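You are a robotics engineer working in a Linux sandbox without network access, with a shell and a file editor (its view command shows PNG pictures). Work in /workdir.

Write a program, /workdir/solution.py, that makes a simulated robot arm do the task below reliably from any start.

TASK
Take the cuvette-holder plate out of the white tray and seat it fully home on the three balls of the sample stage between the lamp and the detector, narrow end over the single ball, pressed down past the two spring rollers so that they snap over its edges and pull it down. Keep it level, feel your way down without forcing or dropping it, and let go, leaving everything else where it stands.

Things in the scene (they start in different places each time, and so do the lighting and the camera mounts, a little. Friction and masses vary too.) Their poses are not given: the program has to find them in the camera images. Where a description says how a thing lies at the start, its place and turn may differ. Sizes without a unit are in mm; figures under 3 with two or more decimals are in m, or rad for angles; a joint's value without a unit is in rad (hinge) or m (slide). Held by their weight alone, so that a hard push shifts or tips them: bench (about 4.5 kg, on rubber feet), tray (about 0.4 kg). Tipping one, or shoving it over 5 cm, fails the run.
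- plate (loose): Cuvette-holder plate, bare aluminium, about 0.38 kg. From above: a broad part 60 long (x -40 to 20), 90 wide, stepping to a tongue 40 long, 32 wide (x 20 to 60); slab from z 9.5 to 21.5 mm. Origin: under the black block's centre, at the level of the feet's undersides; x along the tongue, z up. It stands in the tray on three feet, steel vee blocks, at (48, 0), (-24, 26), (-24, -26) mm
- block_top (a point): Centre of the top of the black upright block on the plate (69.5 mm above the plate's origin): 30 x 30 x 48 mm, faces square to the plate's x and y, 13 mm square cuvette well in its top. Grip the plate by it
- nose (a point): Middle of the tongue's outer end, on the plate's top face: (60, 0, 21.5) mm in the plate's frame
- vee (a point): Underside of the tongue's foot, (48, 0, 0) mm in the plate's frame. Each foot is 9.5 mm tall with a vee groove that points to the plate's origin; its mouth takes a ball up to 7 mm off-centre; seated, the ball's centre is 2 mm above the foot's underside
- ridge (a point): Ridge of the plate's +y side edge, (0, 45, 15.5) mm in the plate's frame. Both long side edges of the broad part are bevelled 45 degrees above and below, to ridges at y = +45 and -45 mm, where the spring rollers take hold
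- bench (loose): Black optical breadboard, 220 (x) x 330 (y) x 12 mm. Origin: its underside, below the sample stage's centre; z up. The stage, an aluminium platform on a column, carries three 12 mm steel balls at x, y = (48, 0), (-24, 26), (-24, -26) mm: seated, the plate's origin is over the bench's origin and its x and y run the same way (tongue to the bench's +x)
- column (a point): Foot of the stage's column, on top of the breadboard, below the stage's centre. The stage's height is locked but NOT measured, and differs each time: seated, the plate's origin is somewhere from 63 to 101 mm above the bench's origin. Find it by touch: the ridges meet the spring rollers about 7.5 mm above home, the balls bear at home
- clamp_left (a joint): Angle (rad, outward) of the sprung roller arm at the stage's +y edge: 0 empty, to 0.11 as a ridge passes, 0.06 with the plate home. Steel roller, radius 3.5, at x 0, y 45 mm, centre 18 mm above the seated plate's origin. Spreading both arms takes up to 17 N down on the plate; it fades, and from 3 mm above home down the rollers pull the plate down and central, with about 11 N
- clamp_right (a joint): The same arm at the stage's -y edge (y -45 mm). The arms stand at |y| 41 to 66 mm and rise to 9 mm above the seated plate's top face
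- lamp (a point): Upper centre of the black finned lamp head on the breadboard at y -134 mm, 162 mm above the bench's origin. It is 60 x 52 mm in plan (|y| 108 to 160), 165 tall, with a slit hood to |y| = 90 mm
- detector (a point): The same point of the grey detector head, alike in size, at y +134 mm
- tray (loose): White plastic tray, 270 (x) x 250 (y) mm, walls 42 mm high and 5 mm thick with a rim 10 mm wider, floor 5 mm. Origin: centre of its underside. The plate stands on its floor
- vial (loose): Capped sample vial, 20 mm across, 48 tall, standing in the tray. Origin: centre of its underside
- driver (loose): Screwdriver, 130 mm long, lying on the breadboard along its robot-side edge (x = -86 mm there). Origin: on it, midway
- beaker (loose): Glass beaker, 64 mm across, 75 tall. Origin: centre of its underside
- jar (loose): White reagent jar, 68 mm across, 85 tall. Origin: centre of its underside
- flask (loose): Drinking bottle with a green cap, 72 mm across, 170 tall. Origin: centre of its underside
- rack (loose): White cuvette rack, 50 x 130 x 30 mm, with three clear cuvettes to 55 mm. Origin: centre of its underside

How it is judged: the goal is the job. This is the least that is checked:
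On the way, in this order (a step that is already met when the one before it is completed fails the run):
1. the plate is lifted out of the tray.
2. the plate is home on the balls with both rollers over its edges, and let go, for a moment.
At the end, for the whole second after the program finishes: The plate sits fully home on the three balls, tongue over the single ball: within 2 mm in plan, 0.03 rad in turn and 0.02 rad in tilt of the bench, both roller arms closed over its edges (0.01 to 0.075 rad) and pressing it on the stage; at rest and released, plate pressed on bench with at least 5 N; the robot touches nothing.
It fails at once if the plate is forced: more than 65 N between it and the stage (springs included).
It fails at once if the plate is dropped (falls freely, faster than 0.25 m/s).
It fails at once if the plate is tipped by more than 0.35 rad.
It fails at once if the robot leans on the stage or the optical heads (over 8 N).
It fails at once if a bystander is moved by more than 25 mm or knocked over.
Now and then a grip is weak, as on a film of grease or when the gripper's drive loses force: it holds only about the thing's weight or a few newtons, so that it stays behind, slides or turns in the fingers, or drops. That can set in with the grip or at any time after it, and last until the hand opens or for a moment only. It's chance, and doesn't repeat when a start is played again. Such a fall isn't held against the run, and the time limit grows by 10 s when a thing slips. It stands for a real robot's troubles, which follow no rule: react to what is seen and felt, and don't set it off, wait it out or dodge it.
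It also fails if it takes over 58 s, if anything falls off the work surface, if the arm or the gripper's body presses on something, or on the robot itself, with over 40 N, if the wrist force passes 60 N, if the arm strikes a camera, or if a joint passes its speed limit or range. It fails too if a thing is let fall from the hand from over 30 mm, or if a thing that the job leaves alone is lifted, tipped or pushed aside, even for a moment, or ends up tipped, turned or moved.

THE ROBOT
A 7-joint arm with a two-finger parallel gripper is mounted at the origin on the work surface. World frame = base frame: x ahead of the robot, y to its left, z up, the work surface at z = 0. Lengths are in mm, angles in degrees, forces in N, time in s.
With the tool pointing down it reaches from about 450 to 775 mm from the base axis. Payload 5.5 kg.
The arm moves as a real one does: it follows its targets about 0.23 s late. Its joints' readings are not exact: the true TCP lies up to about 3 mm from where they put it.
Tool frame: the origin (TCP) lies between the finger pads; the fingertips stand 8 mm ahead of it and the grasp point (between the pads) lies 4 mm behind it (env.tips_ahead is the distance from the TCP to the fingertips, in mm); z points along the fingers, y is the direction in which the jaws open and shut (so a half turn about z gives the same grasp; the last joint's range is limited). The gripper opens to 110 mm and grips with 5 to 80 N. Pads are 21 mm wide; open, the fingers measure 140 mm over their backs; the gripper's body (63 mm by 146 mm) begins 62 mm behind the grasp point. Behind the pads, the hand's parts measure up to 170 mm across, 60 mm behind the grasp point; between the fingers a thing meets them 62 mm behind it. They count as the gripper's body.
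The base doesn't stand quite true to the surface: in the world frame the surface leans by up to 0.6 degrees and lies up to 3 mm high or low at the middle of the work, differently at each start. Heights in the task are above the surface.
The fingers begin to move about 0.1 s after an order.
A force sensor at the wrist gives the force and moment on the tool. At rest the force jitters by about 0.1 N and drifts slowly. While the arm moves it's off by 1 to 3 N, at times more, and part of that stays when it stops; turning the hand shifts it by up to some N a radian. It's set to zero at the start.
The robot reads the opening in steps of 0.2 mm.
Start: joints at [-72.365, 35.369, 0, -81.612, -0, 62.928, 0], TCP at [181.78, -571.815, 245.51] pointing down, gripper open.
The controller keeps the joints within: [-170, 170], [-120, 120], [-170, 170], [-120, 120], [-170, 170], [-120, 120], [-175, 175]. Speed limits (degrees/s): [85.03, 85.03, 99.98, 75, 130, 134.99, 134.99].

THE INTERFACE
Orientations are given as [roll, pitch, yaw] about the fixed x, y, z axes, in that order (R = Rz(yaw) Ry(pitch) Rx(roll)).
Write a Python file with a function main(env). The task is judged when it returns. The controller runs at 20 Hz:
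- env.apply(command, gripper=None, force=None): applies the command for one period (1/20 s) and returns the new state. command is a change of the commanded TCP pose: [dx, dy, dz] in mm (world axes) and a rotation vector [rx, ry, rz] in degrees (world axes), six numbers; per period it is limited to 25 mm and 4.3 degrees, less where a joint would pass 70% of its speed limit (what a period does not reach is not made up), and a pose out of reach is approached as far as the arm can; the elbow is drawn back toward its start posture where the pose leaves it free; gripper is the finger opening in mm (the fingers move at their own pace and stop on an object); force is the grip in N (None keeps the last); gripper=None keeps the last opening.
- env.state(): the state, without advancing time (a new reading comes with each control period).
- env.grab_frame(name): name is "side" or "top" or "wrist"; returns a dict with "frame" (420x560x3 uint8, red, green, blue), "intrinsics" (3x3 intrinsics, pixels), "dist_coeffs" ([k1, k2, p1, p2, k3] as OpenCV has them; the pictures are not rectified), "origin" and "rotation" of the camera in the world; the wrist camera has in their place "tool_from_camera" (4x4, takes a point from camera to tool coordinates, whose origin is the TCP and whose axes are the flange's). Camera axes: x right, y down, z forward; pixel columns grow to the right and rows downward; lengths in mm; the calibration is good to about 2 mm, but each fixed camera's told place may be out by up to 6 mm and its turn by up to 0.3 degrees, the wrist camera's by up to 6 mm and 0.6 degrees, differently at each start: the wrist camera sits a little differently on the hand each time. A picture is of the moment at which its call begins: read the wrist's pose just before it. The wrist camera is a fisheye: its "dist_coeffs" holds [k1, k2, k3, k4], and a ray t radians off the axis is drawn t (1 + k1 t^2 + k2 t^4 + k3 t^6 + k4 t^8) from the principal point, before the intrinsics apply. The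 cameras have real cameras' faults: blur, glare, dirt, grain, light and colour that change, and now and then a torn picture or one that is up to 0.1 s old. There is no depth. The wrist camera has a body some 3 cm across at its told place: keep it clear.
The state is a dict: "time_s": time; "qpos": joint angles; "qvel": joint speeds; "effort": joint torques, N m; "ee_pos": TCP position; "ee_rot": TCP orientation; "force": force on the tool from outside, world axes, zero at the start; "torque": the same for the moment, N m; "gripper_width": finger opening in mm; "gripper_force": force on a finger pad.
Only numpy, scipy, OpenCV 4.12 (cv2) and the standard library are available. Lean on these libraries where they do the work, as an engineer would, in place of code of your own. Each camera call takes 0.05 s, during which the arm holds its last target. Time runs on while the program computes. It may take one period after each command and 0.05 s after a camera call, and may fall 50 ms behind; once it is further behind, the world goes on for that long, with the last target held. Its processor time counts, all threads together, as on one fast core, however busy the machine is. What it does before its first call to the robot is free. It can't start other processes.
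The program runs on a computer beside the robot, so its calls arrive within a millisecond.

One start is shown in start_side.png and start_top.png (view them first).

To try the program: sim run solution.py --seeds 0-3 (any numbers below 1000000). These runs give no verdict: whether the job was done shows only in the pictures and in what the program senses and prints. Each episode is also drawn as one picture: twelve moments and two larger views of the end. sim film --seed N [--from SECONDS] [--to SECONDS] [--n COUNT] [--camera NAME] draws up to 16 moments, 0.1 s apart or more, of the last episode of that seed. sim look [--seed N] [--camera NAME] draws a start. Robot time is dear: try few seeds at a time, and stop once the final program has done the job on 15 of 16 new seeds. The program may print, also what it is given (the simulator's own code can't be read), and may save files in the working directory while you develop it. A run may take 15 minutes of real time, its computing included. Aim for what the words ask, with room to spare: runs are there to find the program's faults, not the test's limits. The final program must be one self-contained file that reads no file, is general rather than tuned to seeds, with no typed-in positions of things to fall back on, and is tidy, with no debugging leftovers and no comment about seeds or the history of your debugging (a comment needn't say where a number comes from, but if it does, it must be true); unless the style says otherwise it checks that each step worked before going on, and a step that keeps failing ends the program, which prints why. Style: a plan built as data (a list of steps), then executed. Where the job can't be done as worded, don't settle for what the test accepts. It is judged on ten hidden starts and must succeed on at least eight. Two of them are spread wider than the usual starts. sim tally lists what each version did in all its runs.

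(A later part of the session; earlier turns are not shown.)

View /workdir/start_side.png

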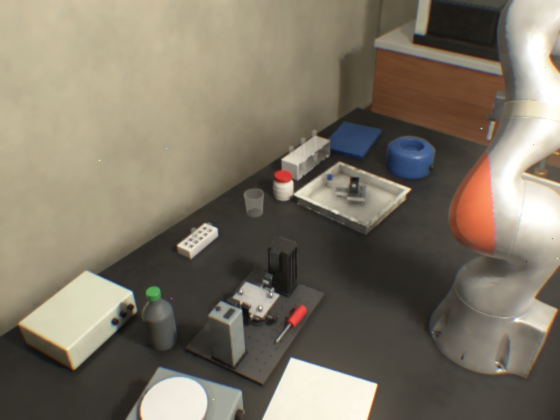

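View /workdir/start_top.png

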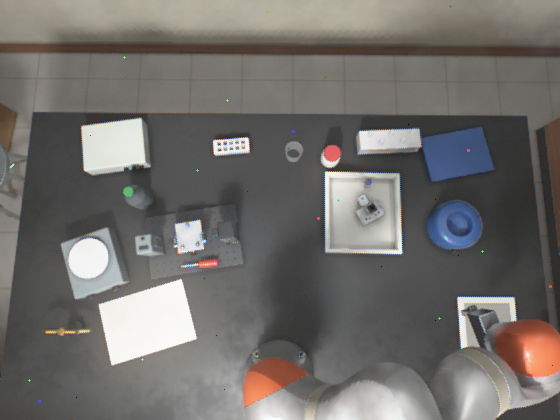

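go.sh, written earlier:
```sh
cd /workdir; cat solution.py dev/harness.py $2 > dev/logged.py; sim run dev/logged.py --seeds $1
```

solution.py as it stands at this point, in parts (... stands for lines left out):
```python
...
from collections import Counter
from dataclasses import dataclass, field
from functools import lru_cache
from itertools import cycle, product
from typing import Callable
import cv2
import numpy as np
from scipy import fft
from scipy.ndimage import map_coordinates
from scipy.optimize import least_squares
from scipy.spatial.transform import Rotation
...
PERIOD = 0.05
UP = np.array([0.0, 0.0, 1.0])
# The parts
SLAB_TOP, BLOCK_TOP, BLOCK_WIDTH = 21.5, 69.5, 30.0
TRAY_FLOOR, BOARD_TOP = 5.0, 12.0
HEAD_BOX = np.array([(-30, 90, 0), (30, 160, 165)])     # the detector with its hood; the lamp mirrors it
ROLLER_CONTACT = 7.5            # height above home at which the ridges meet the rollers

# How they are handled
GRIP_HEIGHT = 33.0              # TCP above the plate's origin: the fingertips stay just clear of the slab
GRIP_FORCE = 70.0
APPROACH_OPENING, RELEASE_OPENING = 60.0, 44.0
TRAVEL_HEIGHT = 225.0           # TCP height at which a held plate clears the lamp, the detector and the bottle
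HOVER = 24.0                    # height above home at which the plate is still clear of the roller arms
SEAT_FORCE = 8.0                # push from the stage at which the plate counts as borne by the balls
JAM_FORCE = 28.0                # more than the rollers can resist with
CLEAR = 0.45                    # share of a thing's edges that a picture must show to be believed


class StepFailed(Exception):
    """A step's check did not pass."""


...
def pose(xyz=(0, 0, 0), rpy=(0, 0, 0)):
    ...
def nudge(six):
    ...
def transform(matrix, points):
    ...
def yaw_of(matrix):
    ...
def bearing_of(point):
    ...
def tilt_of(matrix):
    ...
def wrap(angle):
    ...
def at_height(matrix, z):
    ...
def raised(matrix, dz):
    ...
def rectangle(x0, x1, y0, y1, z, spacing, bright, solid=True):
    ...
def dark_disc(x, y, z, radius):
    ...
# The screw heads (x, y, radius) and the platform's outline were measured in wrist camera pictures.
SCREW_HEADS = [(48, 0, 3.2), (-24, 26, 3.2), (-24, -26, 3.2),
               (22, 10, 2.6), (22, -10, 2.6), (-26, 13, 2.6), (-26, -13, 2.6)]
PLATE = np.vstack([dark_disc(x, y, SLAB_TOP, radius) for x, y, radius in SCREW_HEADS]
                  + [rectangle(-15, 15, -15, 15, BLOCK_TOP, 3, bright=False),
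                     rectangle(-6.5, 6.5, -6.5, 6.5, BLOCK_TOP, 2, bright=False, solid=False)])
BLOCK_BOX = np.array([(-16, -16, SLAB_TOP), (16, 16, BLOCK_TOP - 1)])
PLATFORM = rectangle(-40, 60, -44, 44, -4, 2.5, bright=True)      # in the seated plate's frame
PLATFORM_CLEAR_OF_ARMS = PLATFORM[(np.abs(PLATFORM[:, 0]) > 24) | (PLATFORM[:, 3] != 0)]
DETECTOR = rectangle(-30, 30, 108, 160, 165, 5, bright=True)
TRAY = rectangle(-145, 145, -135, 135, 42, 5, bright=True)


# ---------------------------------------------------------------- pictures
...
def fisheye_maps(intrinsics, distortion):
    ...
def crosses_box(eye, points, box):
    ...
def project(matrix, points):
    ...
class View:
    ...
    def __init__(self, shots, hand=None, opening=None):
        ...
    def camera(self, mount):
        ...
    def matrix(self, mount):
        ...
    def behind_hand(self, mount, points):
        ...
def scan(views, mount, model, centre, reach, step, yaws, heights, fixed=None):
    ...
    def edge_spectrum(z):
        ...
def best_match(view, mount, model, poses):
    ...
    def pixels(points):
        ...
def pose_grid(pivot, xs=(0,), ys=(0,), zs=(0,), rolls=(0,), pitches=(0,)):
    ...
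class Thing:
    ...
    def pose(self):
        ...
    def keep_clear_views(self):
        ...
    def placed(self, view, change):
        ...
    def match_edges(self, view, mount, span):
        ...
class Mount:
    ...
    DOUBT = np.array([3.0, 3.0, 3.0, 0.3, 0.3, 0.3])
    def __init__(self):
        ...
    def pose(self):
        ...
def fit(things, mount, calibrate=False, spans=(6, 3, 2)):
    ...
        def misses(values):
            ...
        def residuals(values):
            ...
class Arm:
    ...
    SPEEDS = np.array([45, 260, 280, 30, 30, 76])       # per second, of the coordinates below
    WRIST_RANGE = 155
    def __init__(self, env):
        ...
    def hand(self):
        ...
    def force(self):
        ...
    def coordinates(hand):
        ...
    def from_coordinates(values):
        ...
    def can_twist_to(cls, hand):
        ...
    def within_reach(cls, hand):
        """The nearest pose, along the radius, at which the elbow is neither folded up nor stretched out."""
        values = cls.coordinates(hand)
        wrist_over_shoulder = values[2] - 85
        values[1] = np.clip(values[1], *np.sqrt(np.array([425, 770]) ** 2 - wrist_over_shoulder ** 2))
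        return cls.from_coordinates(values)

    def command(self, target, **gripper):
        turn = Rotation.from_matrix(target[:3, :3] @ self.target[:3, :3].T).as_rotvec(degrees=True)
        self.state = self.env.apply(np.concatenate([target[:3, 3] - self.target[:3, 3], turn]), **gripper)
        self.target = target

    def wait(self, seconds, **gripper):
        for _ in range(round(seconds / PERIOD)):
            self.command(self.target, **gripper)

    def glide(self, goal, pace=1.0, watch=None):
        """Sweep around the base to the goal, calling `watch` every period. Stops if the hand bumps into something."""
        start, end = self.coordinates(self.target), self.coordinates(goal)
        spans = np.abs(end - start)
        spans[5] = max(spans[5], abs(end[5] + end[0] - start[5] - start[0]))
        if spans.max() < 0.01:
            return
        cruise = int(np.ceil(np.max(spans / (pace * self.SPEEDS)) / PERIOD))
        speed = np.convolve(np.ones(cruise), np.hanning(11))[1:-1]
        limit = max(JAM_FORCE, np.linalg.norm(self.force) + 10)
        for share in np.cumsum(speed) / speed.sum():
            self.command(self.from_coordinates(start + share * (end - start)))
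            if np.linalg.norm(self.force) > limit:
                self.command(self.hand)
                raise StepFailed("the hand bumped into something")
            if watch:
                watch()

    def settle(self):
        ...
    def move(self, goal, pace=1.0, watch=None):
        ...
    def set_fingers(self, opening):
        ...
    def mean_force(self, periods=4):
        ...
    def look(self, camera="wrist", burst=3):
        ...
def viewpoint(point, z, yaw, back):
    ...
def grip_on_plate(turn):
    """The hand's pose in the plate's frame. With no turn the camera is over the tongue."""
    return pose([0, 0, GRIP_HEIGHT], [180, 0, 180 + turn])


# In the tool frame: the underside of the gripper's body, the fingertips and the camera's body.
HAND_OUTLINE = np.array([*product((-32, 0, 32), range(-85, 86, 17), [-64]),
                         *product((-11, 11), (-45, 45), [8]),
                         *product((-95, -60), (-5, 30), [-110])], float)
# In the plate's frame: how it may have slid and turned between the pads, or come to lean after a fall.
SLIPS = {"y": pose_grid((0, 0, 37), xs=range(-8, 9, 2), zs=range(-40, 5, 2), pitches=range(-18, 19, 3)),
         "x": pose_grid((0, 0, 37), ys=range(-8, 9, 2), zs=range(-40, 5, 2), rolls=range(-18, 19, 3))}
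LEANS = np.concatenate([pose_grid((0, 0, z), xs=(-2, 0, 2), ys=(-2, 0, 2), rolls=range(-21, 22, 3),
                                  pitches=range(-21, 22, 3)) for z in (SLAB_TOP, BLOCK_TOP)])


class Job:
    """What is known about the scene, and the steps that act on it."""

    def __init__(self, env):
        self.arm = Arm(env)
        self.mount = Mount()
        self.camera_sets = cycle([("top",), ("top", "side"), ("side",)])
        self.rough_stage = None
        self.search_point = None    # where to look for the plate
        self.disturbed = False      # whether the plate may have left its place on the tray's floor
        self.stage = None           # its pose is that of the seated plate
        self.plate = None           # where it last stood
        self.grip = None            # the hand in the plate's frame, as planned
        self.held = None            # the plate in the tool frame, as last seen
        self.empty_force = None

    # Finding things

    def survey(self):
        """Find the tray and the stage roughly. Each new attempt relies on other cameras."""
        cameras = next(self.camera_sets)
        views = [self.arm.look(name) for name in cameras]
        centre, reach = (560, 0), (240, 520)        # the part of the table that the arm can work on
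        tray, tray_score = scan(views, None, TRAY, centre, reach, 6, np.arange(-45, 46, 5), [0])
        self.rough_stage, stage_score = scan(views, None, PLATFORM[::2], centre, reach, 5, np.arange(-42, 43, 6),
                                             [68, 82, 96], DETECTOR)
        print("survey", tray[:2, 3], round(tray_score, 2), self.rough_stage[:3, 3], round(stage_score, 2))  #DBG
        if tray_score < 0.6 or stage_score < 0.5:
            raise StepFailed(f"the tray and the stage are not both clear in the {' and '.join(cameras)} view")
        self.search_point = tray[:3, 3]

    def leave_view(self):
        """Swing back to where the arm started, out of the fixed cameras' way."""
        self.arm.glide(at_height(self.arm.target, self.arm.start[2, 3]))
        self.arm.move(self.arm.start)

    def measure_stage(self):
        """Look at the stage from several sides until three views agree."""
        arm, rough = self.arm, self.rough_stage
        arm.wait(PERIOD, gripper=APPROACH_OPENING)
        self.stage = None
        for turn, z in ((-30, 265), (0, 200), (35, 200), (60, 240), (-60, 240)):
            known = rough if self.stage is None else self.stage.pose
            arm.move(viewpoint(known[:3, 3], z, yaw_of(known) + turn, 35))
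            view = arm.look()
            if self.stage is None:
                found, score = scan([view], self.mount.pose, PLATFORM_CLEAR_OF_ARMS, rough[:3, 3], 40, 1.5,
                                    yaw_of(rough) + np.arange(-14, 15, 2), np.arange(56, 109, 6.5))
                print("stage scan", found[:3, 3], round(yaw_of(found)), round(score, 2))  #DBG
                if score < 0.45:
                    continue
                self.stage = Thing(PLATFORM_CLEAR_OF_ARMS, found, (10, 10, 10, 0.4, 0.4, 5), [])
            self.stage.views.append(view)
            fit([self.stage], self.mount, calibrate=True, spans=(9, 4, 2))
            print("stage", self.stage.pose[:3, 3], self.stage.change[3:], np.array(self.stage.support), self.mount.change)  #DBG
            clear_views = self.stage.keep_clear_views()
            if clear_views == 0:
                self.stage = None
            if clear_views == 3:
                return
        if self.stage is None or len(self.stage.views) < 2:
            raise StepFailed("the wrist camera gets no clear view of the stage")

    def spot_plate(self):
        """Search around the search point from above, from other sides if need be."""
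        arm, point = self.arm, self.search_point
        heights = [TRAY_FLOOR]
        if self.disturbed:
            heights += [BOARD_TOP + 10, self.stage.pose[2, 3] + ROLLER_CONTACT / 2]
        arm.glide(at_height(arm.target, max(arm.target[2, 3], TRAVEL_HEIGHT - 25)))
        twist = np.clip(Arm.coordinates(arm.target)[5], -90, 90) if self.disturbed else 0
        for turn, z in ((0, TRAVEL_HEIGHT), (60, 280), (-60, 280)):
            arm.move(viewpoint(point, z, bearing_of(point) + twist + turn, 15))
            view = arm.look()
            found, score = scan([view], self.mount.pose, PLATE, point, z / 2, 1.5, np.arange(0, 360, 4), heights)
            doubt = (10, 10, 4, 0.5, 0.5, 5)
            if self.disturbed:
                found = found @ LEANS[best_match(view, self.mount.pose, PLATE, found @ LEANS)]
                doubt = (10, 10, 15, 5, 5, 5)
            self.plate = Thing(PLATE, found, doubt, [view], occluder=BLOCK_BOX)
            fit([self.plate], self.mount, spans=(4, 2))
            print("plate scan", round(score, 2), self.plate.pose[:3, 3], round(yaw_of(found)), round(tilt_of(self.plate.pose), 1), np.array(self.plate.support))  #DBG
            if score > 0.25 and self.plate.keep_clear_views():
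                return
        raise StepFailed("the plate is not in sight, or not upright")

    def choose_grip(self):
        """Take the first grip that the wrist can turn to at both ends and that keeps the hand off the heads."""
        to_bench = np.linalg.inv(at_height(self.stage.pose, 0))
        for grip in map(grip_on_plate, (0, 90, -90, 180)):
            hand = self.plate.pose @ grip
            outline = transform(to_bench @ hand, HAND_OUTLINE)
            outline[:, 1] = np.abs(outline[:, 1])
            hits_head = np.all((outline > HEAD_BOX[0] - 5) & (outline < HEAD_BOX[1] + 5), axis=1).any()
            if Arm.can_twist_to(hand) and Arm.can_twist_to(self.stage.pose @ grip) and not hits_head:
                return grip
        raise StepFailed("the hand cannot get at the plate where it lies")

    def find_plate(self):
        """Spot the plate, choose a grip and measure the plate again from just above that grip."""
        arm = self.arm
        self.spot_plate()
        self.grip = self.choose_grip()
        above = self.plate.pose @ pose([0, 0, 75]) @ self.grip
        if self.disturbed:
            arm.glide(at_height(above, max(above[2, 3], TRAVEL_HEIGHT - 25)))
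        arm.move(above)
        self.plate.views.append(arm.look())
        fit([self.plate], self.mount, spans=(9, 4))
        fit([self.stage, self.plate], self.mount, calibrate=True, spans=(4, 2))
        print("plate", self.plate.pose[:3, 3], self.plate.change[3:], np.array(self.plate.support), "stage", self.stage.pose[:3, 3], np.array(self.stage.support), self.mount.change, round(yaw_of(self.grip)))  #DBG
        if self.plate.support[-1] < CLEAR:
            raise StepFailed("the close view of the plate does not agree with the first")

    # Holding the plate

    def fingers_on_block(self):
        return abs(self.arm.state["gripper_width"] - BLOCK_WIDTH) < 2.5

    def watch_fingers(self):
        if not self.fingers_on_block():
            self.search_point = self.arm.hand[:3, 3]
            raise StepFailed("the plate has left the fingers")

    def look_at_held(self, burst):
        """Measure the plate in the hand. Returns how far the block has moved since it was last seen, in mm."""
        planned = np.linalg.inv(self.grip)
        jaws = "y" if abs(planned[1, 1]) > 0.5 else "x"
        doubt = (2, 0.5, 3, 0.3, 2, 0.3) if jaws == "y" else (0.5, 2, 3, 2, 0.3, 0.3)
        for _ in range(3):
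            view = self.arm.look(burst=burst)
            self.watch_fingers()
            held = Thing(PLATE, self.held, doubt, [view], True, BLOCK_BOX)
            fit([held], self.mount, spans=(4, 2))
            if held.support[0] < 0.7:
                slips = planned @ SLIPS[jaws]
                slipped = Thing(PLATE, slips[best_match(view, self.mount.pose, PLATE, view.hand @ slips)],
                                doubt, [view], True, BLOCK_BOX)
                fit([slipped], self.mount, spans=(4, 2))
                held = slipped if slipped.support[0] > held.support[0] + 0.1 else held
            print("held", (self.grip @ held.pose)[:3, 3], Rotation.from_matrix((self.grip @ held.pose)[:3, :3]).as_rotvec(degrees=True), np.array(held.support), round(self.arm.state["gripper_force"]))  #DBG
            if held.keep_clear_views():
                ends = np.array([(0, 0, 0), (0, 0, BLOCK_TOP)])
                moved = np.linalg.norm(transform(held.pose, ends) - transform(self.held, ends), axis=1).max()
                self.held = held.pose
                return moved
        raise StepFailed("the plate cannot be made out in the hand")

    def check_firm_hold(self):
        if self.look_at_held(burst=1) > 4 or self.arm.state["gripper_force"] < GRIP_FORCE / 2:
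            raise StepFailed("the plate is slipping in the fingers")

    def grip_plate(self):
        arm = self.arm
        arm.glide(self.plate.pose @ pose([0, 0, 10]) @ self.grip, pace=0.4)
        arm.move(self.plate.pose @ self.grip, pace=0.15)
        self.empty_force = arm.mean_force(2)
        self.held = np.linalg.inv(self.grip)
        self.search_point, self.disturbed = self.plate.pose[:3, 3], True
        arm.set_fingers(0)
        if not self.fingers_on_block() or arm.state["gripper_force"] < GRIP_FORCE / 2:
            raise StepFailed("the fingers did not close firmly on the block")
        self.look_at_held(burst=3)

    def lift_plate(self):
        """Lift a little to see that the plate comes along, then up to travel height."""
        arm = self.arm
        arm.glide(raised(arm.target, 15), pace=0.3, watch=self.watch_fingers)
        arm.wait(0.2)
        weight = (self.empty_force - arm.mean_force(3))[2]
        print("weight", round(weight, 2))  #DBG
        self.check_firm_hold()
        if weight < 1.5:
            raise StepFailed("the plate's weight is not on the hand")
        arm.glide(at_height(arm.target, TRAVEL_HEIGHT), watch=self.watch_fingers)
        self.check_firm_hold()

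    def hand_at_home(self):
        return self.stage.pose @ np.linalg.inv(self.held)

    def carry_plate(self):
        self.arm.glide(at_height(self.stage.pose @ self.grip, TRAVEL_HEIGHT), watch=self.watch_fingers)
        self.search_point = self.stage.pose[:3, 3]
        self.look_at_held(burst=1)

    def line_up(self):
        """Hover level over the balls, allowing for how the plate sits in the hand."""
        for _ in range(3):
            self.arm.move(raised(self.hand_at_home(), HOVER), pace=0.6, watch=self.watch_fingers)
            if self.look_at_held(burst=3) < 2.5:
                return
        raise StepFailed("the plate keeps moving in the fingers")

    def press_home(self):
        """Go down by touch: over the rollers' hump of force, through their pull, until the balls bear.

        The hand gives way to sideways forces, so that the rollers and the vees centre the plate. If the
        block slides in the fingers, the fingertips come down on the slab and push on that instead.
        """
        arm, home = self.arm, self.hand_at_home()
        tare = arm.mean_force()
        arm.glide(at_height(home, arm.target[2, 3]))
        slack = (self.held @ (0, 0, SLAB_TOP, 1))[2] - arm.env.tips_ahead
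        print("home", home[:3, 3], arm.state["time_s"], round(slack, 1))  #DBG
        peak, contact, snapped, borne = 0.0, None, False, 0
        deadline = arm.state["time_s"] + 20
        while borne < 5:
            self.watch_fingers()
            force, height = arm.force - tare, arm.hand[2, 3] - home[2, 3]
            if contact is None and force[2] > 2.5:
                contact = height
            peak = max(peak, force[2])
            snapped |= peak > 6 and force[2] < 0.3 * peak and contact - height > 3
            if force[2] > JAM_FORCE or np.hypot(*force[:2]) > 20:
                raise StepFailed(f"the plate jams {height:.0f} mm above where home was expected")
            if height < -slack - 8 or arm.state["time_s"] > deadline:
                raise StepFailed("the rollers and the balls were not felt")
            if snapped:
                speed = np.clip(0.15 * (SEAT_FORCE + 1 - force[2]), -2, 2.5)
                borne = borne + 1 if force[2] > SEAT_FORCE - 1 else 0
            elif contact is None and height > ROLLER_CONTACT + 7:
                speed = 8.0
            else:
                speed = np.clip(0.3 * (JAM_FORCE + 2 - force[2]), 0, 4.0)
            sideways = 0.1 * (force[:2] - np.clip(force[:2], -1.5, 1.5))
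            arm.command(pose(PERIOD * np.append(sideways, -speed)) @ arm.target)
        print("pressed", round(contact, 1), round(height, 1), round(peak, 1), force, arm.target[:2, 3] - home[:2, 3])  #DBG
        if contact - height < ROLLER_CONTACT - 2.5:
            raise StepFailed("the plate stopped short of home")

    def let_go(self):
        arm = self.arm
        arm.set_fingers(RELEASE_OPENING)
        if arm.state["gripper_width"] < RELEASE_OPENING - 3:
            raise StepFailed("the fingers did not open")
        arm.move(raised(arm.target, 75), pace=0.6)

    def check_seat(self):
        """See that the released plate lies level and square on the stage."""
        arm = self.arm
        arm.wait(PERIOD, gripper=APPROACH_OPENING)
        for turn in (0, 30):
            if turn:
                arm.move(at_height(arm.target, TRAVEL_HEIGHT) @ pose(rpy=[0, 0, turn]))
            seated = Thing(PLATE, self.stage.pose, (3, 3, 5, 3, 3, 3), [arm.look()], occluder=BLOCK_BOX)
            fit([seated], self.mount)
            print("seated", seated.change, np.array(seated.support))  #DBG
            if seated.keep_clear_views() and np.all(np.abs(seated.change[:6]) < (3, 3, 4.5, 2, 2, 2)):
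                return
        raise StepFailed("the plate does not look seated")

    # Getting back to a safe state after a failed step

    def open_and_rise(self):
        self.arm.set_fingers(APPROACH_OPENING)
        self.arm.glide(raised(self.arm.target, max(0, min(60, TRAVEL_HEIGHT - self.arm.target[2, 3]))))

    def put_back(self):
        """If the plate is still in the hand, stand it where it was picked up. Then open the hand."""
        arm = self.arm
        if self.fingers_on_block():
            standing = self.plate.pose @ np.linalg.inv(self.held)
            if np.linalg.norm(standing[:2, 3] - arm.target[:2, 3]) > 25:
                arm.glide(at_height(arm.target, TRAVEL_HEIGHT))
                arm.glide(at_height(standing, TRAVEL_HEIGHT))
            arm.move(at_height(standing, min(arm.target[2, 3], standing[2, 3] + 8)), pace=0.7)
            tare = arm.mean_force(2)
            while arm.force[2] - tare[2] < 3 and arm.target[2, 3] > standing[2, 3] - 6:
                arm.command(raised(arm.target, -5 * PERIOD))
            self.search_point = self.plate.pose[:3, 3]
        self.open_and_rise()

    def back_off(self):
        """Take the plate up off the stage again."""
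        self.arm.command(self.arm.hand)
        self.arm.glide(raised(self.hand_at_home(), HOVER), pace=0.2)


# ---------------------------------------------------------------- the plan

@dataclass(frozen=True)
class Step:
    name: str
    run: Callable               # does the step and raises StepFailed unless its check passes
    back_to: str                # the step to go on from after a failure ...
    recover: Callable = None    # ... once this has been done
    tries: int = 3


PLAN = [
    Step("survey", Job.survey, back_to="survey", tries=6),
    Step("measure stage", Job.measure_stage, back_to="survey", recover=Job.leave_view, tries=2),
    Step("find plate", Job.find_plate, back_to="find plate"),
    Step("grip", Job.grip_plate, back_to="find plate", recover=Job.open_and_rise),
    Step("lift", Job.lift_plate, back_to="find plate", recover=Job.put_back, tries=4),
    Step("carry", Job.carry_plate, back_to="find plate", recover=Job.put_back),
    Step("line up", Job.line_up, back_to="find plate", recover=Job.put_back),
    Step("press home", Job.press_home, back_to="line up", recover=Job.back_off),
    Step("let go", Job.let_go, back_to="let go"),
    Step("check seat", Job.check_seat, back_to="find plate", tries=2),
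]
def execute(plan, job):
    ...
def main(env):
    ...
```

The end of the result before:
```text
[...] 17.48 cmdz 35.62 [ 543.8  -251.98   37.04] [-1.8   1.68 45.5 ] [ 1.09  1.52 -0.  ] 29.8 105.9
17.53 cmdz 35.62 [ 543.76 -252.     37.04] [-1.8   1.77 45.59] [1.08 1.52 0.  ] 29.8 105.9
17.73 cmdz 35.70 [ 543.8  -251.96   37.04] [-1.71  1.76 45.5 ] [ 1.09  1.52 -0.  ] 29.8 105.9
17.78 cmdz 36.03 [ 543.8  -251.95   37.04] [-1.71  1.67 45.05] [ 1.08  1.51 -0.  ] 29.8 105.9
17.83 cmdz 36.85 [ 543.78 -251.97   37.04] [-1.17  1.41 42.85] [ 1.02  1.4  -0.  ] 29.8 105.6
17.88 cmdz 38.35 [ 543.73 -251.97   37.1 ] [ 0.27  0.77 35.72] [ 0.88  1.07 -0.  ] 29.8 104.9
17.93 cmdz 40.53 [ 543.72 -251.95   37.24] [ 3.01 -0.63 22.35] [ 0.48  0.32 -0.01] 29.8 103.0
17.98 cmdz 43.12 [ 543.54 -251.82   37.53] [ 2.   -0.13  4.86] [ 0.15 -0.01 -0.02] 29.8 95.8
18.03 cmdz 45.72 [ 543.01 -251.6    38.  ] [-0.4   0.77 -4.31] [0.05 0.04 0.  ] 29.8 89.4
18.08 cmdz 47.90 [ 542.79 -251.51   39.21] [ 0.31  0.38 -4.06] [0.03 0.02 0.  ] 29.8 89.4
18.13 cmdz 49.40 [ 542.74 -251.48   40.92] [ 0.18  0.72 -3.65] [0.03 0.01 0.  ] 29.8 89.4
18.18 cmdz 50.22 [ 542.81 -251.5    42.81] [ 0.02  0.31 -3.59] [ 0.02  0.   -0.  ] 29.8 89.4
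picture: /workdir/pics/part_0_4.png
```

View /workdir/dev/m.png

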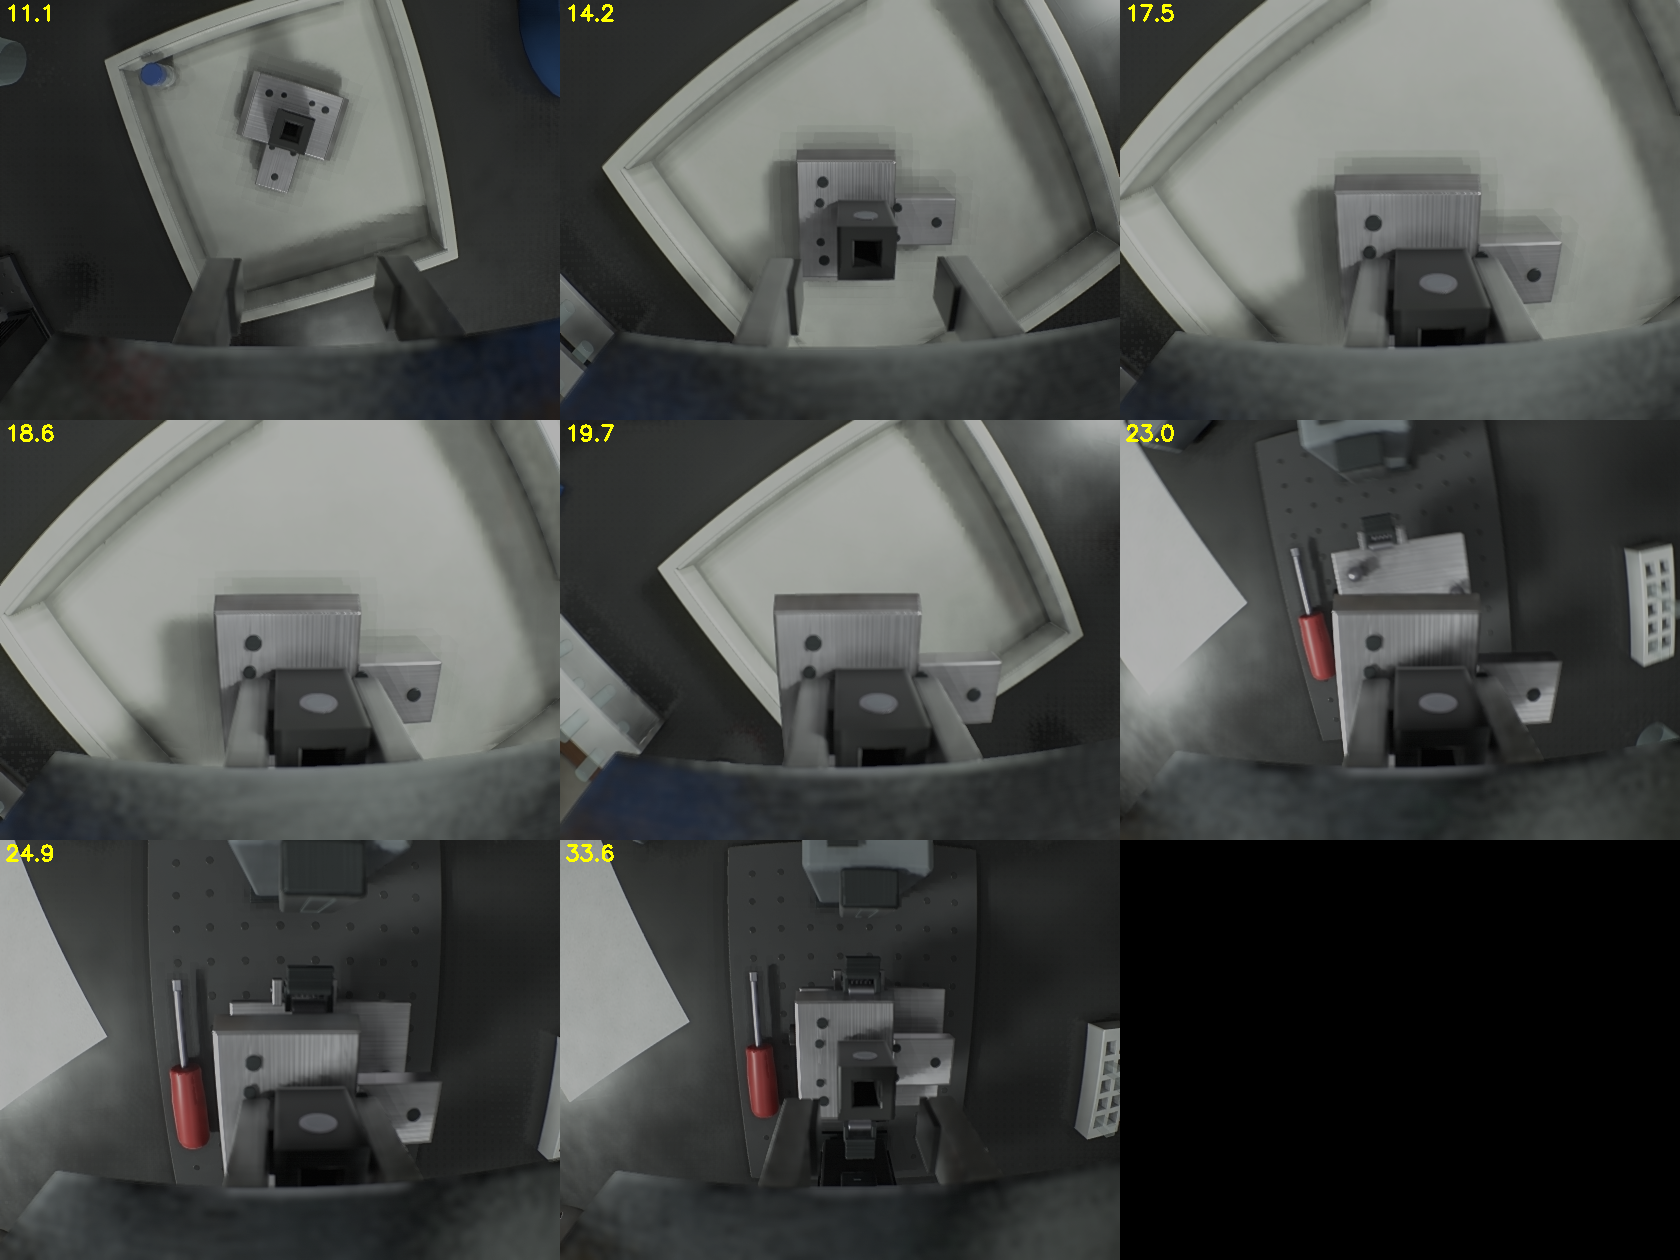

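```bash
cd /workdir; python3 - <<'E'
s=open('solution.py').read()
def rep(a,b):
    global s
    assert s.count(a)==1,(s.count(a),a); s=s.replace(a,b)
rep("GRIP_HEIGHT = 33.0              # TCP above the plate's origin: the fingertips stay just clear of the slab",
    "GRIP_HEIGHT = 41.0              # TCP above the plate's origin: the tips clear the slab by more than the camera's error")
rep("TRAVEL_HEIGHT = 225.0 ","TRAVEL_HEIGHT = 235.0 ")
rep("JAM_FORCE = 28.0                # more than the rollers can resist with\n",
    "FIRM_FORCE = 18.0               # more than the rollers can resist with\nJAM_FORCE = 26.0                # the press is given up\nBUMP_FORCE = 30.0               # any move is given up\n")
rep("-44, 44, -4, 2.5","-44, 44, -6, 2.5")
rep('''    def command(self, target, **gripper):
        turn =''','''    def send(self, target, **gripper):
        turn =''')
rep('''    def wait(self, seconds''','''    def command(self, target, **gripper):
        """Aim at the target for one period. If the hand bumps into something, ease off and fail."""
        self.send(target, **gripper)
        push = np.linalg.norm(self.force)
        if push > BUMP_FORCE:
            eased = pose(1.5 * self.force / push) @ self.hand
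            for _ in range(8):
                self.send(eased)
            raise StepFailed("the hand bumped into something")

    def wait(self, seconds''')
rep(" Stops if the hand bumps into something.","")
rep("        limit = max(JAM_FORCE, np.linalg.norm(self.force) + 10)\n","")
rep('''            if np.linalg.norm(self.force) > limit:
                self.command(self.hand)
                raise StepFailed("the hand bumped into something")
''','')
rep("pose_grid((0, 0, 37), xs=range(-8, 9, 2), zs=range(-40, 5, 2)","pose_grid((0, 0, 45), xs=range(-8, 9, 2), zs=range(-36, 17, 2)")
rep("pose_grid((0, 0, 37), ys=range(-8, 9, 2), zs=range(-40, 5, 2)","pose_grid((0, 0, 45), ys=range(-8, 9, 2), zs=range(-36, 17, 2)")
rep("self.plate.pose @ pose([0, 0, 75]) @ self.grip","self.plate.pose @ pose([0, 0, 68]) @ self.grip")
rep('''        arm.glide(self.plate.pose @ pose([0, 0, 10]) @ self.grip, pace=0.4)
        arm.move(self.plate.pose @ self.grip, pace=0.15)
''','''        arm.move(self.plate.pose @ self.grip, pace=0.3)
''')
rep('''            self.arm.move(raised(self.hand_at_home(), HOVER), pace=0.6, watch=self.watch_fingers)
''','''            hover = raised(self.hand_at_home(), HOVER)
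            self.arm.move(at_height(hover, min(hover[2, 3], self.arm.target[2, 3])), pace=0.6, watch=self.watch_fingers)
''')
a=s.index("    def press_home(self)"); b=s.index("    def let_go(self)")
s=s[:a]+'''    def press_home(self):
        """Go down by touch: onto the rollers, over their hump of force, through their pull, until the balls bear.

        The hand gives way to sideways forces, so that the rollers and the vees centre the plate. If the
        block slides in the fingers, the fingertips come down on the slab and push on that instead.
        """
        arm, expected = self.arm, self.hand_at_home()[2, 3]
        tare = arm.mean_force()
        tips_over_slab = transform(self.held, SLAB_TOP * UP)[2] - arm.env.tips_ahead
        lowest, deadline = expected - tips_over_slab - 12, arm.state["time_s"] + 25
        start = arm.target[:2, 3].copy()  #DBG

        def push():
            return arm.force[2] - tare[2]

        def height():
            return arm.hand[2, 3] - expected

        def sink(speed):
            sideways = (arm.force - tare)[:2]
            self.watch_fingers()
            if push() > JAM_FORCE or np.linalg.norm(sideways) > 20:
                raise StepFailed(f"the plate jams {height():.0f} mm above where home was expected")
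            if arm.hand[2, 3] < lowest or arm.state["time_s"] > deadline:
                raise StepFailed("the rollers and the balls were not felt")
            give = 0.12 * (sideways - np.clip(sideways, -1.5, 1.5))
            arm.command(pose(PERIOD * np.append(give, -speed)) @ arm.target)

        def bear_down(force):
            """Hold the force until the plate has stopped going down."""
            heights = []
            while len(heights) < 10 or heights[-10] - heights[-1] > 0.25:
                sink(np.clip(0.15 * (force + 1 - push()), -2, 2.5))
                heights = heights + [height()] if push() > force - 1 else []

        while push() < 2.5:
            sink(8 if height() > ROLLER_CONTACT + 6 else 4)
        contact, peak = height(), 0.0
        while peak < 6 or push() > peak / 2 or contact - height() < 2.5:
            peak = max(peak, push())
            sink(np.clip(0.3 * (JAM_FORCE + 2 - push()), 0, 4))
        trough = push()
        while push() < trough + 1.5:
            trough = min(trough, push())
            sink(2.5)
        bear_down(SEAT_FORCE)
        print("pressed", round(contact, 1), round(height(), 1), round(peak, 1), round(trough, 1), arm.force - tare, arm.target[:2, 3] - start)  #DBG
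        if self.look_at_held(burst=3) > 3:      # a slide feels like the snap, so make sure of it
            bear_down(FIRM_FORCE)
            print("firm", round(height(), 1), arm.force - tare)  #DBG
        if contact - height() < ROLLER_CONTACT - 2.5:
            raise StepFailed("the plate stopped short of home")

'''+s[b:]
rep("arm.move(raised(arm.target, 75), pace=0.6)","arm.move(at_height(arm.target, self.stage.pose[2, 3] + GRIP_HEIGHT + 68), pace=0.6)")
rep("        self.arm.command(self.arm.hand)\n","        self.arm.send(self.arm.hand)\n")
open('solution.py','w').write(s)
E
bash dev/go.sh 4,6,9,11 2>&1 || true
```

```text
seed 4: ran (34.98 s, 0.53 s of it while the program computed)
  peaks (forces smoothed over 0.04 s; joint_speed as a share of its limit): {'wrist_N': 10.22, 'joint_speed': 0.49}
  printed:
      0.0 s  survey
    survey [ 509. -240.] 0.89 [480.  317.5  96. ] 0.82
      0.0 s  measure stage
    stage scan [480.  320.5  82. ] -10 0.87
    stage [480.53 320.    85.13] [-0.01  0.2   0.06  0.22] [1.] [-0.01 -0.03  0.29  0.1  -0.05 -0.02]
    stage [482.19 319.48  84.67] [0.01 0.47 0.06 0.2 ] [1. 1.] [-0.58 -0.52  0.08  0.3  -0.05 -0.01]
    stage [480.97 319.25  85.03] [0.24 0.57 0.03 0.31] [1. 1. 1.] [-1.4   1.25  0.69  0.45  0.23  0.09]
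      8.3 s  find plate
    plate scan 0.68 [ 543.43 -251.85    3.11] 140 0.3 [0.91]
    plate [ 543.1  -251.6     2.47] [-0.15  0.2  -1.86  0.15] [0.93 0.96] stage [480.76 319.35  86.88] [1. 1. 1.] [-1.49  1.75 -0.47  0.43  0.23  0.19] -90
     14.8 s  grip
    held [-0.37  0.34  1.16] [0.02 0.03 0.04] [0.92] 70
     17.8 s  lift
    weight 3.78
    held [-0.41  0.35  1.24] [-0.09  0.1   0.07] [0.92] 70
    held [-0.47  0.29  1.2 ] [-0.12  0.15  0.03] [0.92] 70
     20.0 s  carry
    held [-0.29  0.2   0.82] [-0.24  0.26 -0.11] [0.92] 70
     23.3 s  line up
    held [-0.27  0.11  0.82] [-0.33  0.34 -0.21] [0.94] 70
     25.2 s  press home
    pressed 7.8 -0.8 13.7 -6.3 [-1.16 -4.33  9.29] [-0.06 -0.66]
    held [-0.32  0.07  0.92] [-0.38  0.43 -0.28] [0.94] 70
     31.6 s  let go
     33.5 s  check seat
    seated [ 0.38 -0.94 -2.08 -0.   -0.6   0.13  0.3 ] [0.88]
    The plate is home on the stage and released.
    key 344005
seed 6: ran (32.63 s, 0.28 s of it while the program computed)
  peaks (forces smoothed over 0.04 s; joint_speed as a share of its limit): {'wrist_N': 11.42, 'joint_speed': 0.48}
  printed:
      0.0 s  survey
    survey [ 629. -108.] 0.91 [455.  262.5  82. ] 0.82
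      0.0 s  measure stage
    stage scan [455. 267.  82.] -4 0.87
    stage [454.44 266.87  79.31] [0.06 0.05 0.73 0.03] [1.] [-0.04  0.04 -0.24  0.04  0.01  0.01]
    stage [458.33 267.35  77.49] [ 0.14  0.01  0.78 -0.25] [1. 1.] [-2.43 -2.22 -1.14  0.19  0.    0.02]
    stage [457.3  267.39  78.18] [ 0.13  0.06  0.74 -0.13] [1. 1. 1.] [-3.57 -0.75 -0.6   0.29  0.27  0.09]
      8.1 s  find plate
    plate scan 0.63 [ 610.31 -118.53    8.86] -176 0.2 [0.96]
    plate [ 609.93 -118.75    6.99] [-0.23 -0.08  0.58  0.19] [0.99 0.9 ] stage [457.05 267.26  77.22] [1. 1. 1.] [-4.12 -0.07  0.72  0.45  0.41  0.13] -90
     13.7 s  grip
    held [-0.7   0.52  2.16] [-0.3  -0.02  0.03] [0.94] 70
     16.6 s  lift
    weight 4.88
    held [-0.78  0.63  2.33] [-0.3   0.06  0.03] [0.92] 70
    held [-0.88  0.53  2.26] [-0.47  0.12 -0.03] [0.94] 70
     18.8 s  carry
    held [-0.79  0.8   2.26] [-0.31  0.23 -0.06] [0.96] 70
     21.6 s  line up
    held [-0.75  0.77  2.06] [-0.15  0.3  -0.14] [0.96] 70
     23.6 s  press home
    pressed 10.4 1.9 13.7 -6.9 [-3.27 -2.76  9.7 ] [-0.2  -0.22]
    held [-0.83  0.68  2.12] [-0.34  0.35 -0.19] [0.96] 70
     29.3 s  let go
     31.1 s  check seat
    seated [-0.25 -0.12  1.23  0.69  0.34 -0.16  0.1 ] [0.87]
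    The plate is home on the stage and released.
    key 381977
seed 9: ran (41.35 s, 0.85 s of it while the program computed)
  peaks (forces smoothed over 0.04 s; joint_speed as a share of its limit): {'wrist_N': 10.97, 'joint_speed': 0.55}
  printed:
      0.0 s  survey
    survey [617.  96.] 0.91 [ 435.  -302.5   96. ] 0.85
      0.0 s  measure stage
    stage scan [ 430.5 -310.   101.5] 6 0.87
    stage [ 430.56 -309.59  101.16] [-0.    0.03 -0.26  0.05] [1.] [ 0.04  0.   -0.03  0.02 -0.01 -0.  ]
    stage [ 432.28 -308.04  100.8 ] [-0.02 -0.02 -0.27 -0.02] [1. 1.] [-1.68 -0.69 -0.29  0.06 -0.08 -0.02]
    stage [ 431.6  -307.04  100.75] [-0.15  0.07 -0.33 -0.11] [1. 1. 1.] [-3.75 -1.23 -0.47 -0.22  0.16  0.11]
      6.6 s  find plate
    plate scan 0.73 [602.04  93.     4.56] 100 0.3 [1.]
    plate [602.05  92.7    4.51] [-0.12  0.28  0.57  0.16] [1.   0.79] stage [ 431.65 -307.14  101.4 ] [1. 1. 1.] [-3.59 -1.03 -0.83 -0.23  0.19 -0.23] 180
     12.2 s  grip
    held [-0.52  0.05  0.74] [0.03 0.31 0.1 ] [0.92] 70
     15.1 s  lift
    weight 0.98
    held [ -0.99   0.02 -11.54] [0.25 2.84 0.17] [0.82] 11
     16.2 s  lift failed: the plate is slipping in the fingers
     20.4 s  find plate
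    plate scan 0.64 [603.19  92.36   5.13] 100 0.4 [0.94]
    plate [602.49  91.79   4.91] [-0.06  0.84  0.58  0.26] [0.96 0.79] stage [ 431.93 -306.87  100.99] [1. 1. 1.] [-2.32 -2.47 -1.07 -0.48 -0.13 -0.24] 180
     24.5 s  grip
    held [-0.68 -0.26  0.42] [ 0.08  1.22 -0.02] [0.93] 70
     26.8 s  lift
    weight 3.14
    held [-0.72 -0.27  0.59] [0.14 1.37 0.03] [0.95] 70
    held [-0.7  -0.33  0.56] [0.19 1.33 0.06] [0.91] 70
     28.9 s  carry
    held [-0.54 -0.24  1.  ] [0.18 1.26 0.  ] [0.95] 70
     30.6 s  line up
    held [-0.53 -0.18  1.14] [ 0.23  1.3  -0.03] [0.95] 70
     32.5 s  press home
    pressed 10.2 2.5 13.8 -2.0 [-3.34 -1.55  9.63] [-0.26 -0.22]
    held [-0.75 -0.14  1.21] [ 0.29  1.6  -0.06] [0.93] 70
     38.0 s  let go
     39.9 s  check seat
    seated [-0.51 -0.31  0.3  -0.15  0.97  0.01  0.14] [0.94]
    The plate is home on the stage and released.
    key 354036
seed 11: ran (31.02 s, 0.22 s of it while the program computed)
  peaks (forces smoothed over 0.04 s; joint_speed as a share of its limit): {'wrist_N': 10.78, 'joint_speed': 0.48}
  printed:
      0.0 s  survey
    survey [473. -90.] 0.82 [500.  297.5  82. ] 0.6
      0.0 s  measure stage
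    stage scan [506.  305.   62.5] -12 0.85
    stage [506.32 304.53  63.42] [-0.05  0.08  0.56  0.23] [1.] [-0.01  0.02  0.09  0.02 -0.04 -0.01]
    stage [513.25 303.17  62.16] [0.02 0.08 0.57 0.1 ] [1. 1.] [-3.48 -4.01 -1.33  0.33 -0.08  0.01]
    stage [513.51 302.86  62.43] [ 0.19 -0.01  0.51  0.17] [1. 1. 1.] [-2.79 -4.03 -1.31  0.39 -0.19  0.01]
      8.2 s  find plate
    plate scan 0.63 [457.86 -87.61  -0.18] -76 0.3 [0.96]
    plate [457.37 -87.58   0.08] [ 0.08 -0.16  0.26  0.15] [0.97 0.94] stage [513.53 302.77  64.99] [1. 1. 1.] [-2.34 -2.86 -3.63  0.47 -0.25 -0.05] 180
     13.1 s  grip
    held [-0.84  0.55  1.14] [-0.02  1.31  0.08] [0.95] 70
     15.8 s  lift
    weight 4.68
    held [-0.74  0.68  1.72] [0.02 1.51 0.07] [0.95] 70
    held [-0.73  0.78  2.25] [0.07 1.77 0.04] [0.95] 70
     18.0 s  carry
    held [-0.51  0.77  1.37] [ 0.11  1.12 -0.02] [0.95] 70
     19.4 s  line up
    held [-0.56  0.71  1.26] [ 0.15  1.1  -0.07] [0.95] 70
     21.5 s  press home
    pressed 8.7 0.7 13.8 -6.2 [-2.7   0.68  9.4 ] [-0.14  0.03]
    held [-0.79  0.77  1.25] [ 0.16  1.38 -0.11] [0.95] 70
     27.6 s  let go
     29.4 s  check seat
    seated [ 0.38  0.33  0.4  -0.09 -0.91 -0.    0.21] [0.76]
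    The plate is home on the stage and released.
    key 334126
seed 4 drawn, picture: /workdir/pics/film_31_4.png
seed 6 drawn, picture: /workdir/pics/film_31_6.png
seed 9 drawn, picture: /workdir/pics/film_31_9.png
seed 11 drawn, picture: /workdir/pics/film_31_11.png
4 run
```

```bash
cd /workdir; python3 - <<'E'
s=open('solution.py').read()
def rep(a,b):
    global s
    assert s.count(a)==1,(s.count(a),a); s=s.replace(a,b)
rep('''            doubt = (10, 10, 4, 0.5, 0.5, 5)
            if self.disturbed:
                found = found @ LEANS[best_match(view, self.mount.pose, PLATE, found @ LEANS)]
                doubt = (10, 10, 15, 5, 5, 5)
            self.plate = Thing(PLATE, found, doubt, [view], occluder=BLOCK_BOX)
            fit([self.plate], self.mount, spans=(4, 2))
''','''            doubt = (10, 10, 4, 0.5, 0.5, 5)
            if self.disturbed:
                leaning = found @ LEANS[best_match(view, self.mount.pose, PLATE, found @ LEANS)]
                found, doubt = (leaning, (10, 10, 15, 5, 5, 5)) if tilt_of(leaning) > 1 else (found, (10, 10, 15, 1, 1, 5))
            self.plate = Thing(PLATE, found, doubt, [view], occluder=BLOCK_BOX)
            fit([self.plate], self.mount, spans=(4, 2))
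''')
rep('''        doubt = (2, 0.5, 3, 0.3, 2, 0.3) if jaws == "y" else (0.5, 2, 3, 2, 0.3, 0.3)
''','')
rep("held = Thing(PLATE, self.held, doubt, [view], True, BLOCK_BOX)","held = Thing(PLATE, self.held, (1.5, 1.5, 3, 0.3, 0.3, 0.3), [view], True, BLOCK_BOX)")
rep('''                                doubt, [view], True, BLOCK_BOX)''','''                                (1.5, 1.5, 3, 1.5, 1.5, 0.3), [view], True, BLOCK_BOX)''')
rep("< (3, 3, 4.5, 2, 2, 2)","< (3, 3, 4.5, 2.5, 2.5, 2)")
open('solution.py','w').write(s)
E
cat > dev/fault.py <<'E'

import inspect
FAULTS={'350989':('lift_plate',22,'drop'),'345177':('carry_plate',25,'drop'),'342260':('line_up',12,'drop'),'334126':('press_home',5,'weak')}
_apply=_Env.apply
def _faulty(s,c,**k):
    key=str(int(abs(s.frames[0][2]['origin'][0])*1000)); where,n,kind=FAULTS[key]
    fr=inspect.currentframe(); names=[]
    while fr: names.append(fr.f_code.co_name); fr=fr.f_back
    s.n=getattr(s,'n',0)
    if where in names or s.n>=n: s.n+=1
    if s.n==n:
        print('FAULT',kind,s.e.state()['time_s'],s.e.state()['ee_pos'])
        k=dict(gripper=32) if kind=='drop' else dict(gripper=0,force=5)
    if s.n==n+4 and kind=='drop': k=dict(gripper=0)
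    return _apply(s,c,**k)
_Env.apply=_faulty
E
bash dev/go.sh 0,1,3,11 dev/fault.py | grep -vE "^    stage|survey"
```

```text
seed 0: ran (48.93 s, 0.28 s of it while the program computed)
  peaks (forces smoothed over 0.04 s; joint_speed as a share of its limit): {'wrist_N': 10.62, 'joint_speed': 0.54}
  printed:
      0.0 s  measure stage
      8.0 s  find plate
    plate scan 0.74 [ 520.72 -240.35    5.87] 120 0.3 [0.9]
    plate [ 520.62 -240.59    4.79] [-0.69  0.26 -0.67  0.06] [0.97 0.87] stage [461.   227.09 101.37] [1. 1. 1.] [-3.24 -2.39 -0.79  0.46  0.47 -0.03] 180
     14.7 s  grip
    held [-0.4  -0.48  0.48] [0.02 0.05 0.01] [0.9] 70
     17.6 s  lift
    weight 4.55
    held [-0.2  -0.43  1.22] [0.13 0.06 0.04] [0.87] 70
    FAULT drop 18.8417 [ 519.96 -240.57   60.57]
    held [ -0.54   0.15 -29.93] [0.35 0.98 0.09] [0.85] 70
     19.8 s  lift failed: the plate is slipping in the fingers
     24.3 s  find plate
    plate scan 0.75 [ 521.11 -240.14    4.94] 120 0.7 [0.97]
    plate [ 521.1  -240.48    4.35] [ 2.17  0.14 -0.21  0.1 ] [0.98 0.9 ] stage [461.07 227.18 100.96] [1. 1. 1.] [-3.31 -3.08 -0.59  0.33  0.48 -0.16] 180
     29.9 s  grip
    held [-0.32 -0.5   0.28] [ 0.    0.12 -0.  ] [0.91] 70
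     32.1 s  lift
    weight 4.61
    held [-0.4  -0.54  0.22] [0.   0.23 0.01] [0.86] 70
    held [-0.45 -0.6   0.29] [-0.    0.34  0.02] [0.82] 70
     34.3 s  carry
    held [-0.33 -0.31  0.89] [0.   0.5  0.03] [0.93] 70
     37.2 s  line up
    held [-0.39 -0.27  1.08] [0.01 0.64 0.01] [0.95] 70
     39.1 s  press home
    pressed 7.3 -1.4 13.7 -5.9 [-3.87 -3.67  9.19] [-0.31 -0.48]
    held [-0.61 -0.31  0.84] [ 0.01  0.77 -0.03] [0.95] 70
     45.6 s  let go
     47.4 s  check seat
    seated [-0.59 -0.26 -2.16  0.33  0.26 -0.1  -0.22] [0.9]
    The plate is home on the stage and released.
    key 350989
seed 1: ran (45.07 s, 2.22 s of it while the program computed)
  peaks (forces smoothed over 0.04 s; joint_speed as a share of its limit): {'wrist_N': 5.63, 'joint_speed': 0.53}
  printed:
      0.0 s  measure stage
      6.8 s  find plate
    plate scan 0.6 [495.59 197.08   4.65] -124 0.6 [1.]
    plate [495.52 196.53   4.01] [-0.38 -0.23  1.66  0.19] [1.   0.89] stage [ 507.7  -205.01   83.  ] [1. 1. 1.] [ 2.36 -2.54 -1.39  0.24  0.42 -0.26] 180
     13.0 s  grip
    held [ 0.07 -0.2  -0.36] [0.01 0.17 0.02] [0.89] 70
     15.9 s  lift
    weight 3.8
    held [ 0.08 -0.2  -0.09] [0.01 0.32 0.04] [0.89] 70
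    held [ 0.14 -0.14  0.34] [0.01 0.45 0.07] [0.86] 70
     18.1 s  carry
    FAULT drop 19.3083 [533.58  67.19 234.82]
     19.7 s  carry failed: the plate has left the fingers
     20.3 s  find plate
    plate scan 0.27 [641.71  95.88  26.46] -72 7.2 [0.33]
    plate scan 0.26 [651.33 121.49  -3.72] 68 1.9 [0.33]
    plate scan 0.27 [508.08  28.56  14.09] 12 4.7 [0.28]
     27.9 s  find plate failed: the plate is not in sight, or not upright
     27.9 s  find plate
    plate scan 0.28 [504.9   33.72   5.96] 12 14.2 [0.41]
    plate scan 0.28 [652.39 103.3   -2.27] -40 1.1 [0.36]
    plate scan 0.27 [637.88  68.87  85.05] -112 0.2 [0.34]
     35.3 s  find plate failed: the plate is not in sight, or not upright
     35.3 s  find plate
    plate scan 0.28 [504.74  33.14   8.48] 12 14.4 [0.39]
    plate scan 0.28 [652.1  103.41  -1.87] -40 0.7 [0.37]
    plate scan 0.27 [497.31  25.2   -3.78] 108 4.3 [0.33]
     43.3 s  find plate failed: the plate is not in sight, or not upright
    Giving up: 'find plate' failed 3 times, last because the plate is not in sight, or not upright.
    key 345177
seed 3: stopped at 18.32 s: the force at the wrist passed 60 N (18.32 s, 0.21 s of it while the program computed)
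  peaks (forces smoothed over 0.04 s; joint_speed as a share of its limit): {'wrist_N': 69.86, 'joint_speed': 0.53}
  printed:
      0.0 s  measure stage
      6.8 s  find plate
    plate scan 0.65 [571.93 181.37   4.95] 4 0.6 [0.98]
    plate [571.67 181.06   4.18] [-0.13 -0.44  1.75  0.13] [0.98 0.92] stage [ 463.45 -212.84   87.58] [1. 1. 1.] [-2.28 -0.78 -0.95  0.07  0.42  0.22] 180
     11.5 s  grip
    held [0.12 0.6  0.7 ] [0.01 0.   0.  ] [0.95] 70
     13.7 s  lift
    weight 4.15
    held [0.15 0.61 0.7 ] [ 0.01  0.01 -0.02] [0.92] 70
    held [0.16 0.58 0.67] [ 0.03  0.02 -0.02] [0.95] 70
     15.9 s  carry
    held [0.11 0.55 0.46] [ 0.03  0.02 -0.03] [0.95] 70
     17.3 s  line up
    FAULT drop 17.9083 [ 463.86 -213.2   209.72]
     18.3 s  line up failed: the plate has left the fingers
    key 342260
seed 11: ran (30.32 s, 0.33 s of it while the program computed)
  peaks (forces smoothed over 0.04 s; joint_speed as a share of its limit): {'wrist_N': 9.2, 'joint_speed': 0.48}
  printed:
      0.0 s  measure stage
      8.2 s  find plate
    plate scan 0.66 [457.84 -87.63  -0.33] -76 0.2 [0.99]
    plate [457.34 -87.54   0.08] [0.09 0.05 0.27 0.17] [0.99 0.91] stage [513.57 302.76  65.12] [1. 1. 1.] [-2.26 -2.86 -3.61  0.47 -0.26 -0.07] 180
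     13.3 s  grip
    held [-0.7   0.56 -0.28] [-0.    0.18 -0.01] [0.98] 70
     15.9 s  lift
    weight 4.69
    held [-0.68  0.6   0.15] [ 0.05  0.36 -0.02] [0.91] 70
    held [-0.67  0.71  0.34] [ 0.08  0.56 -0.04] [0.95] 70
     18.1 s  carry
    held [-0.31  0.75  1.28] [ 0.12  0.56 -0.08] [0.95] 70
     19.5 s  line up
    held [-0.28  0.72  1.33] [ 0.15  0.56 -0.1 ] [0.95] 70
     21.6 s  press home
    FAULT weak 21.975 [513.24 301.84 128.7 ]
    pressed 8.9 2.0 13.7 -4.7 [-2.81  0.02  9.88] [-0.06  0.  ]
    held [-0.74  0.67 -1.17] [ 0.16  0.69 -0.1 ] [0.95] 5
     27.0 s  let go
     28.8 s  check seat
    seated [ 0.38  0.26  0.21 -0.11 -0.97 -0.    0.25] [0.78]
    The plate is home on the stage and released.
    key 334126
seed 0 drawn, picture: /workdir/pics/film_35_0.png
seed 1 drawn, picture: /workdir/pics/film_35_1.png
seed 3 drawn, picture: /workdir/pics/film_35_3.png
seed 11 drawn, picture: /workdir/pics/film_35_11.png
4 run
```

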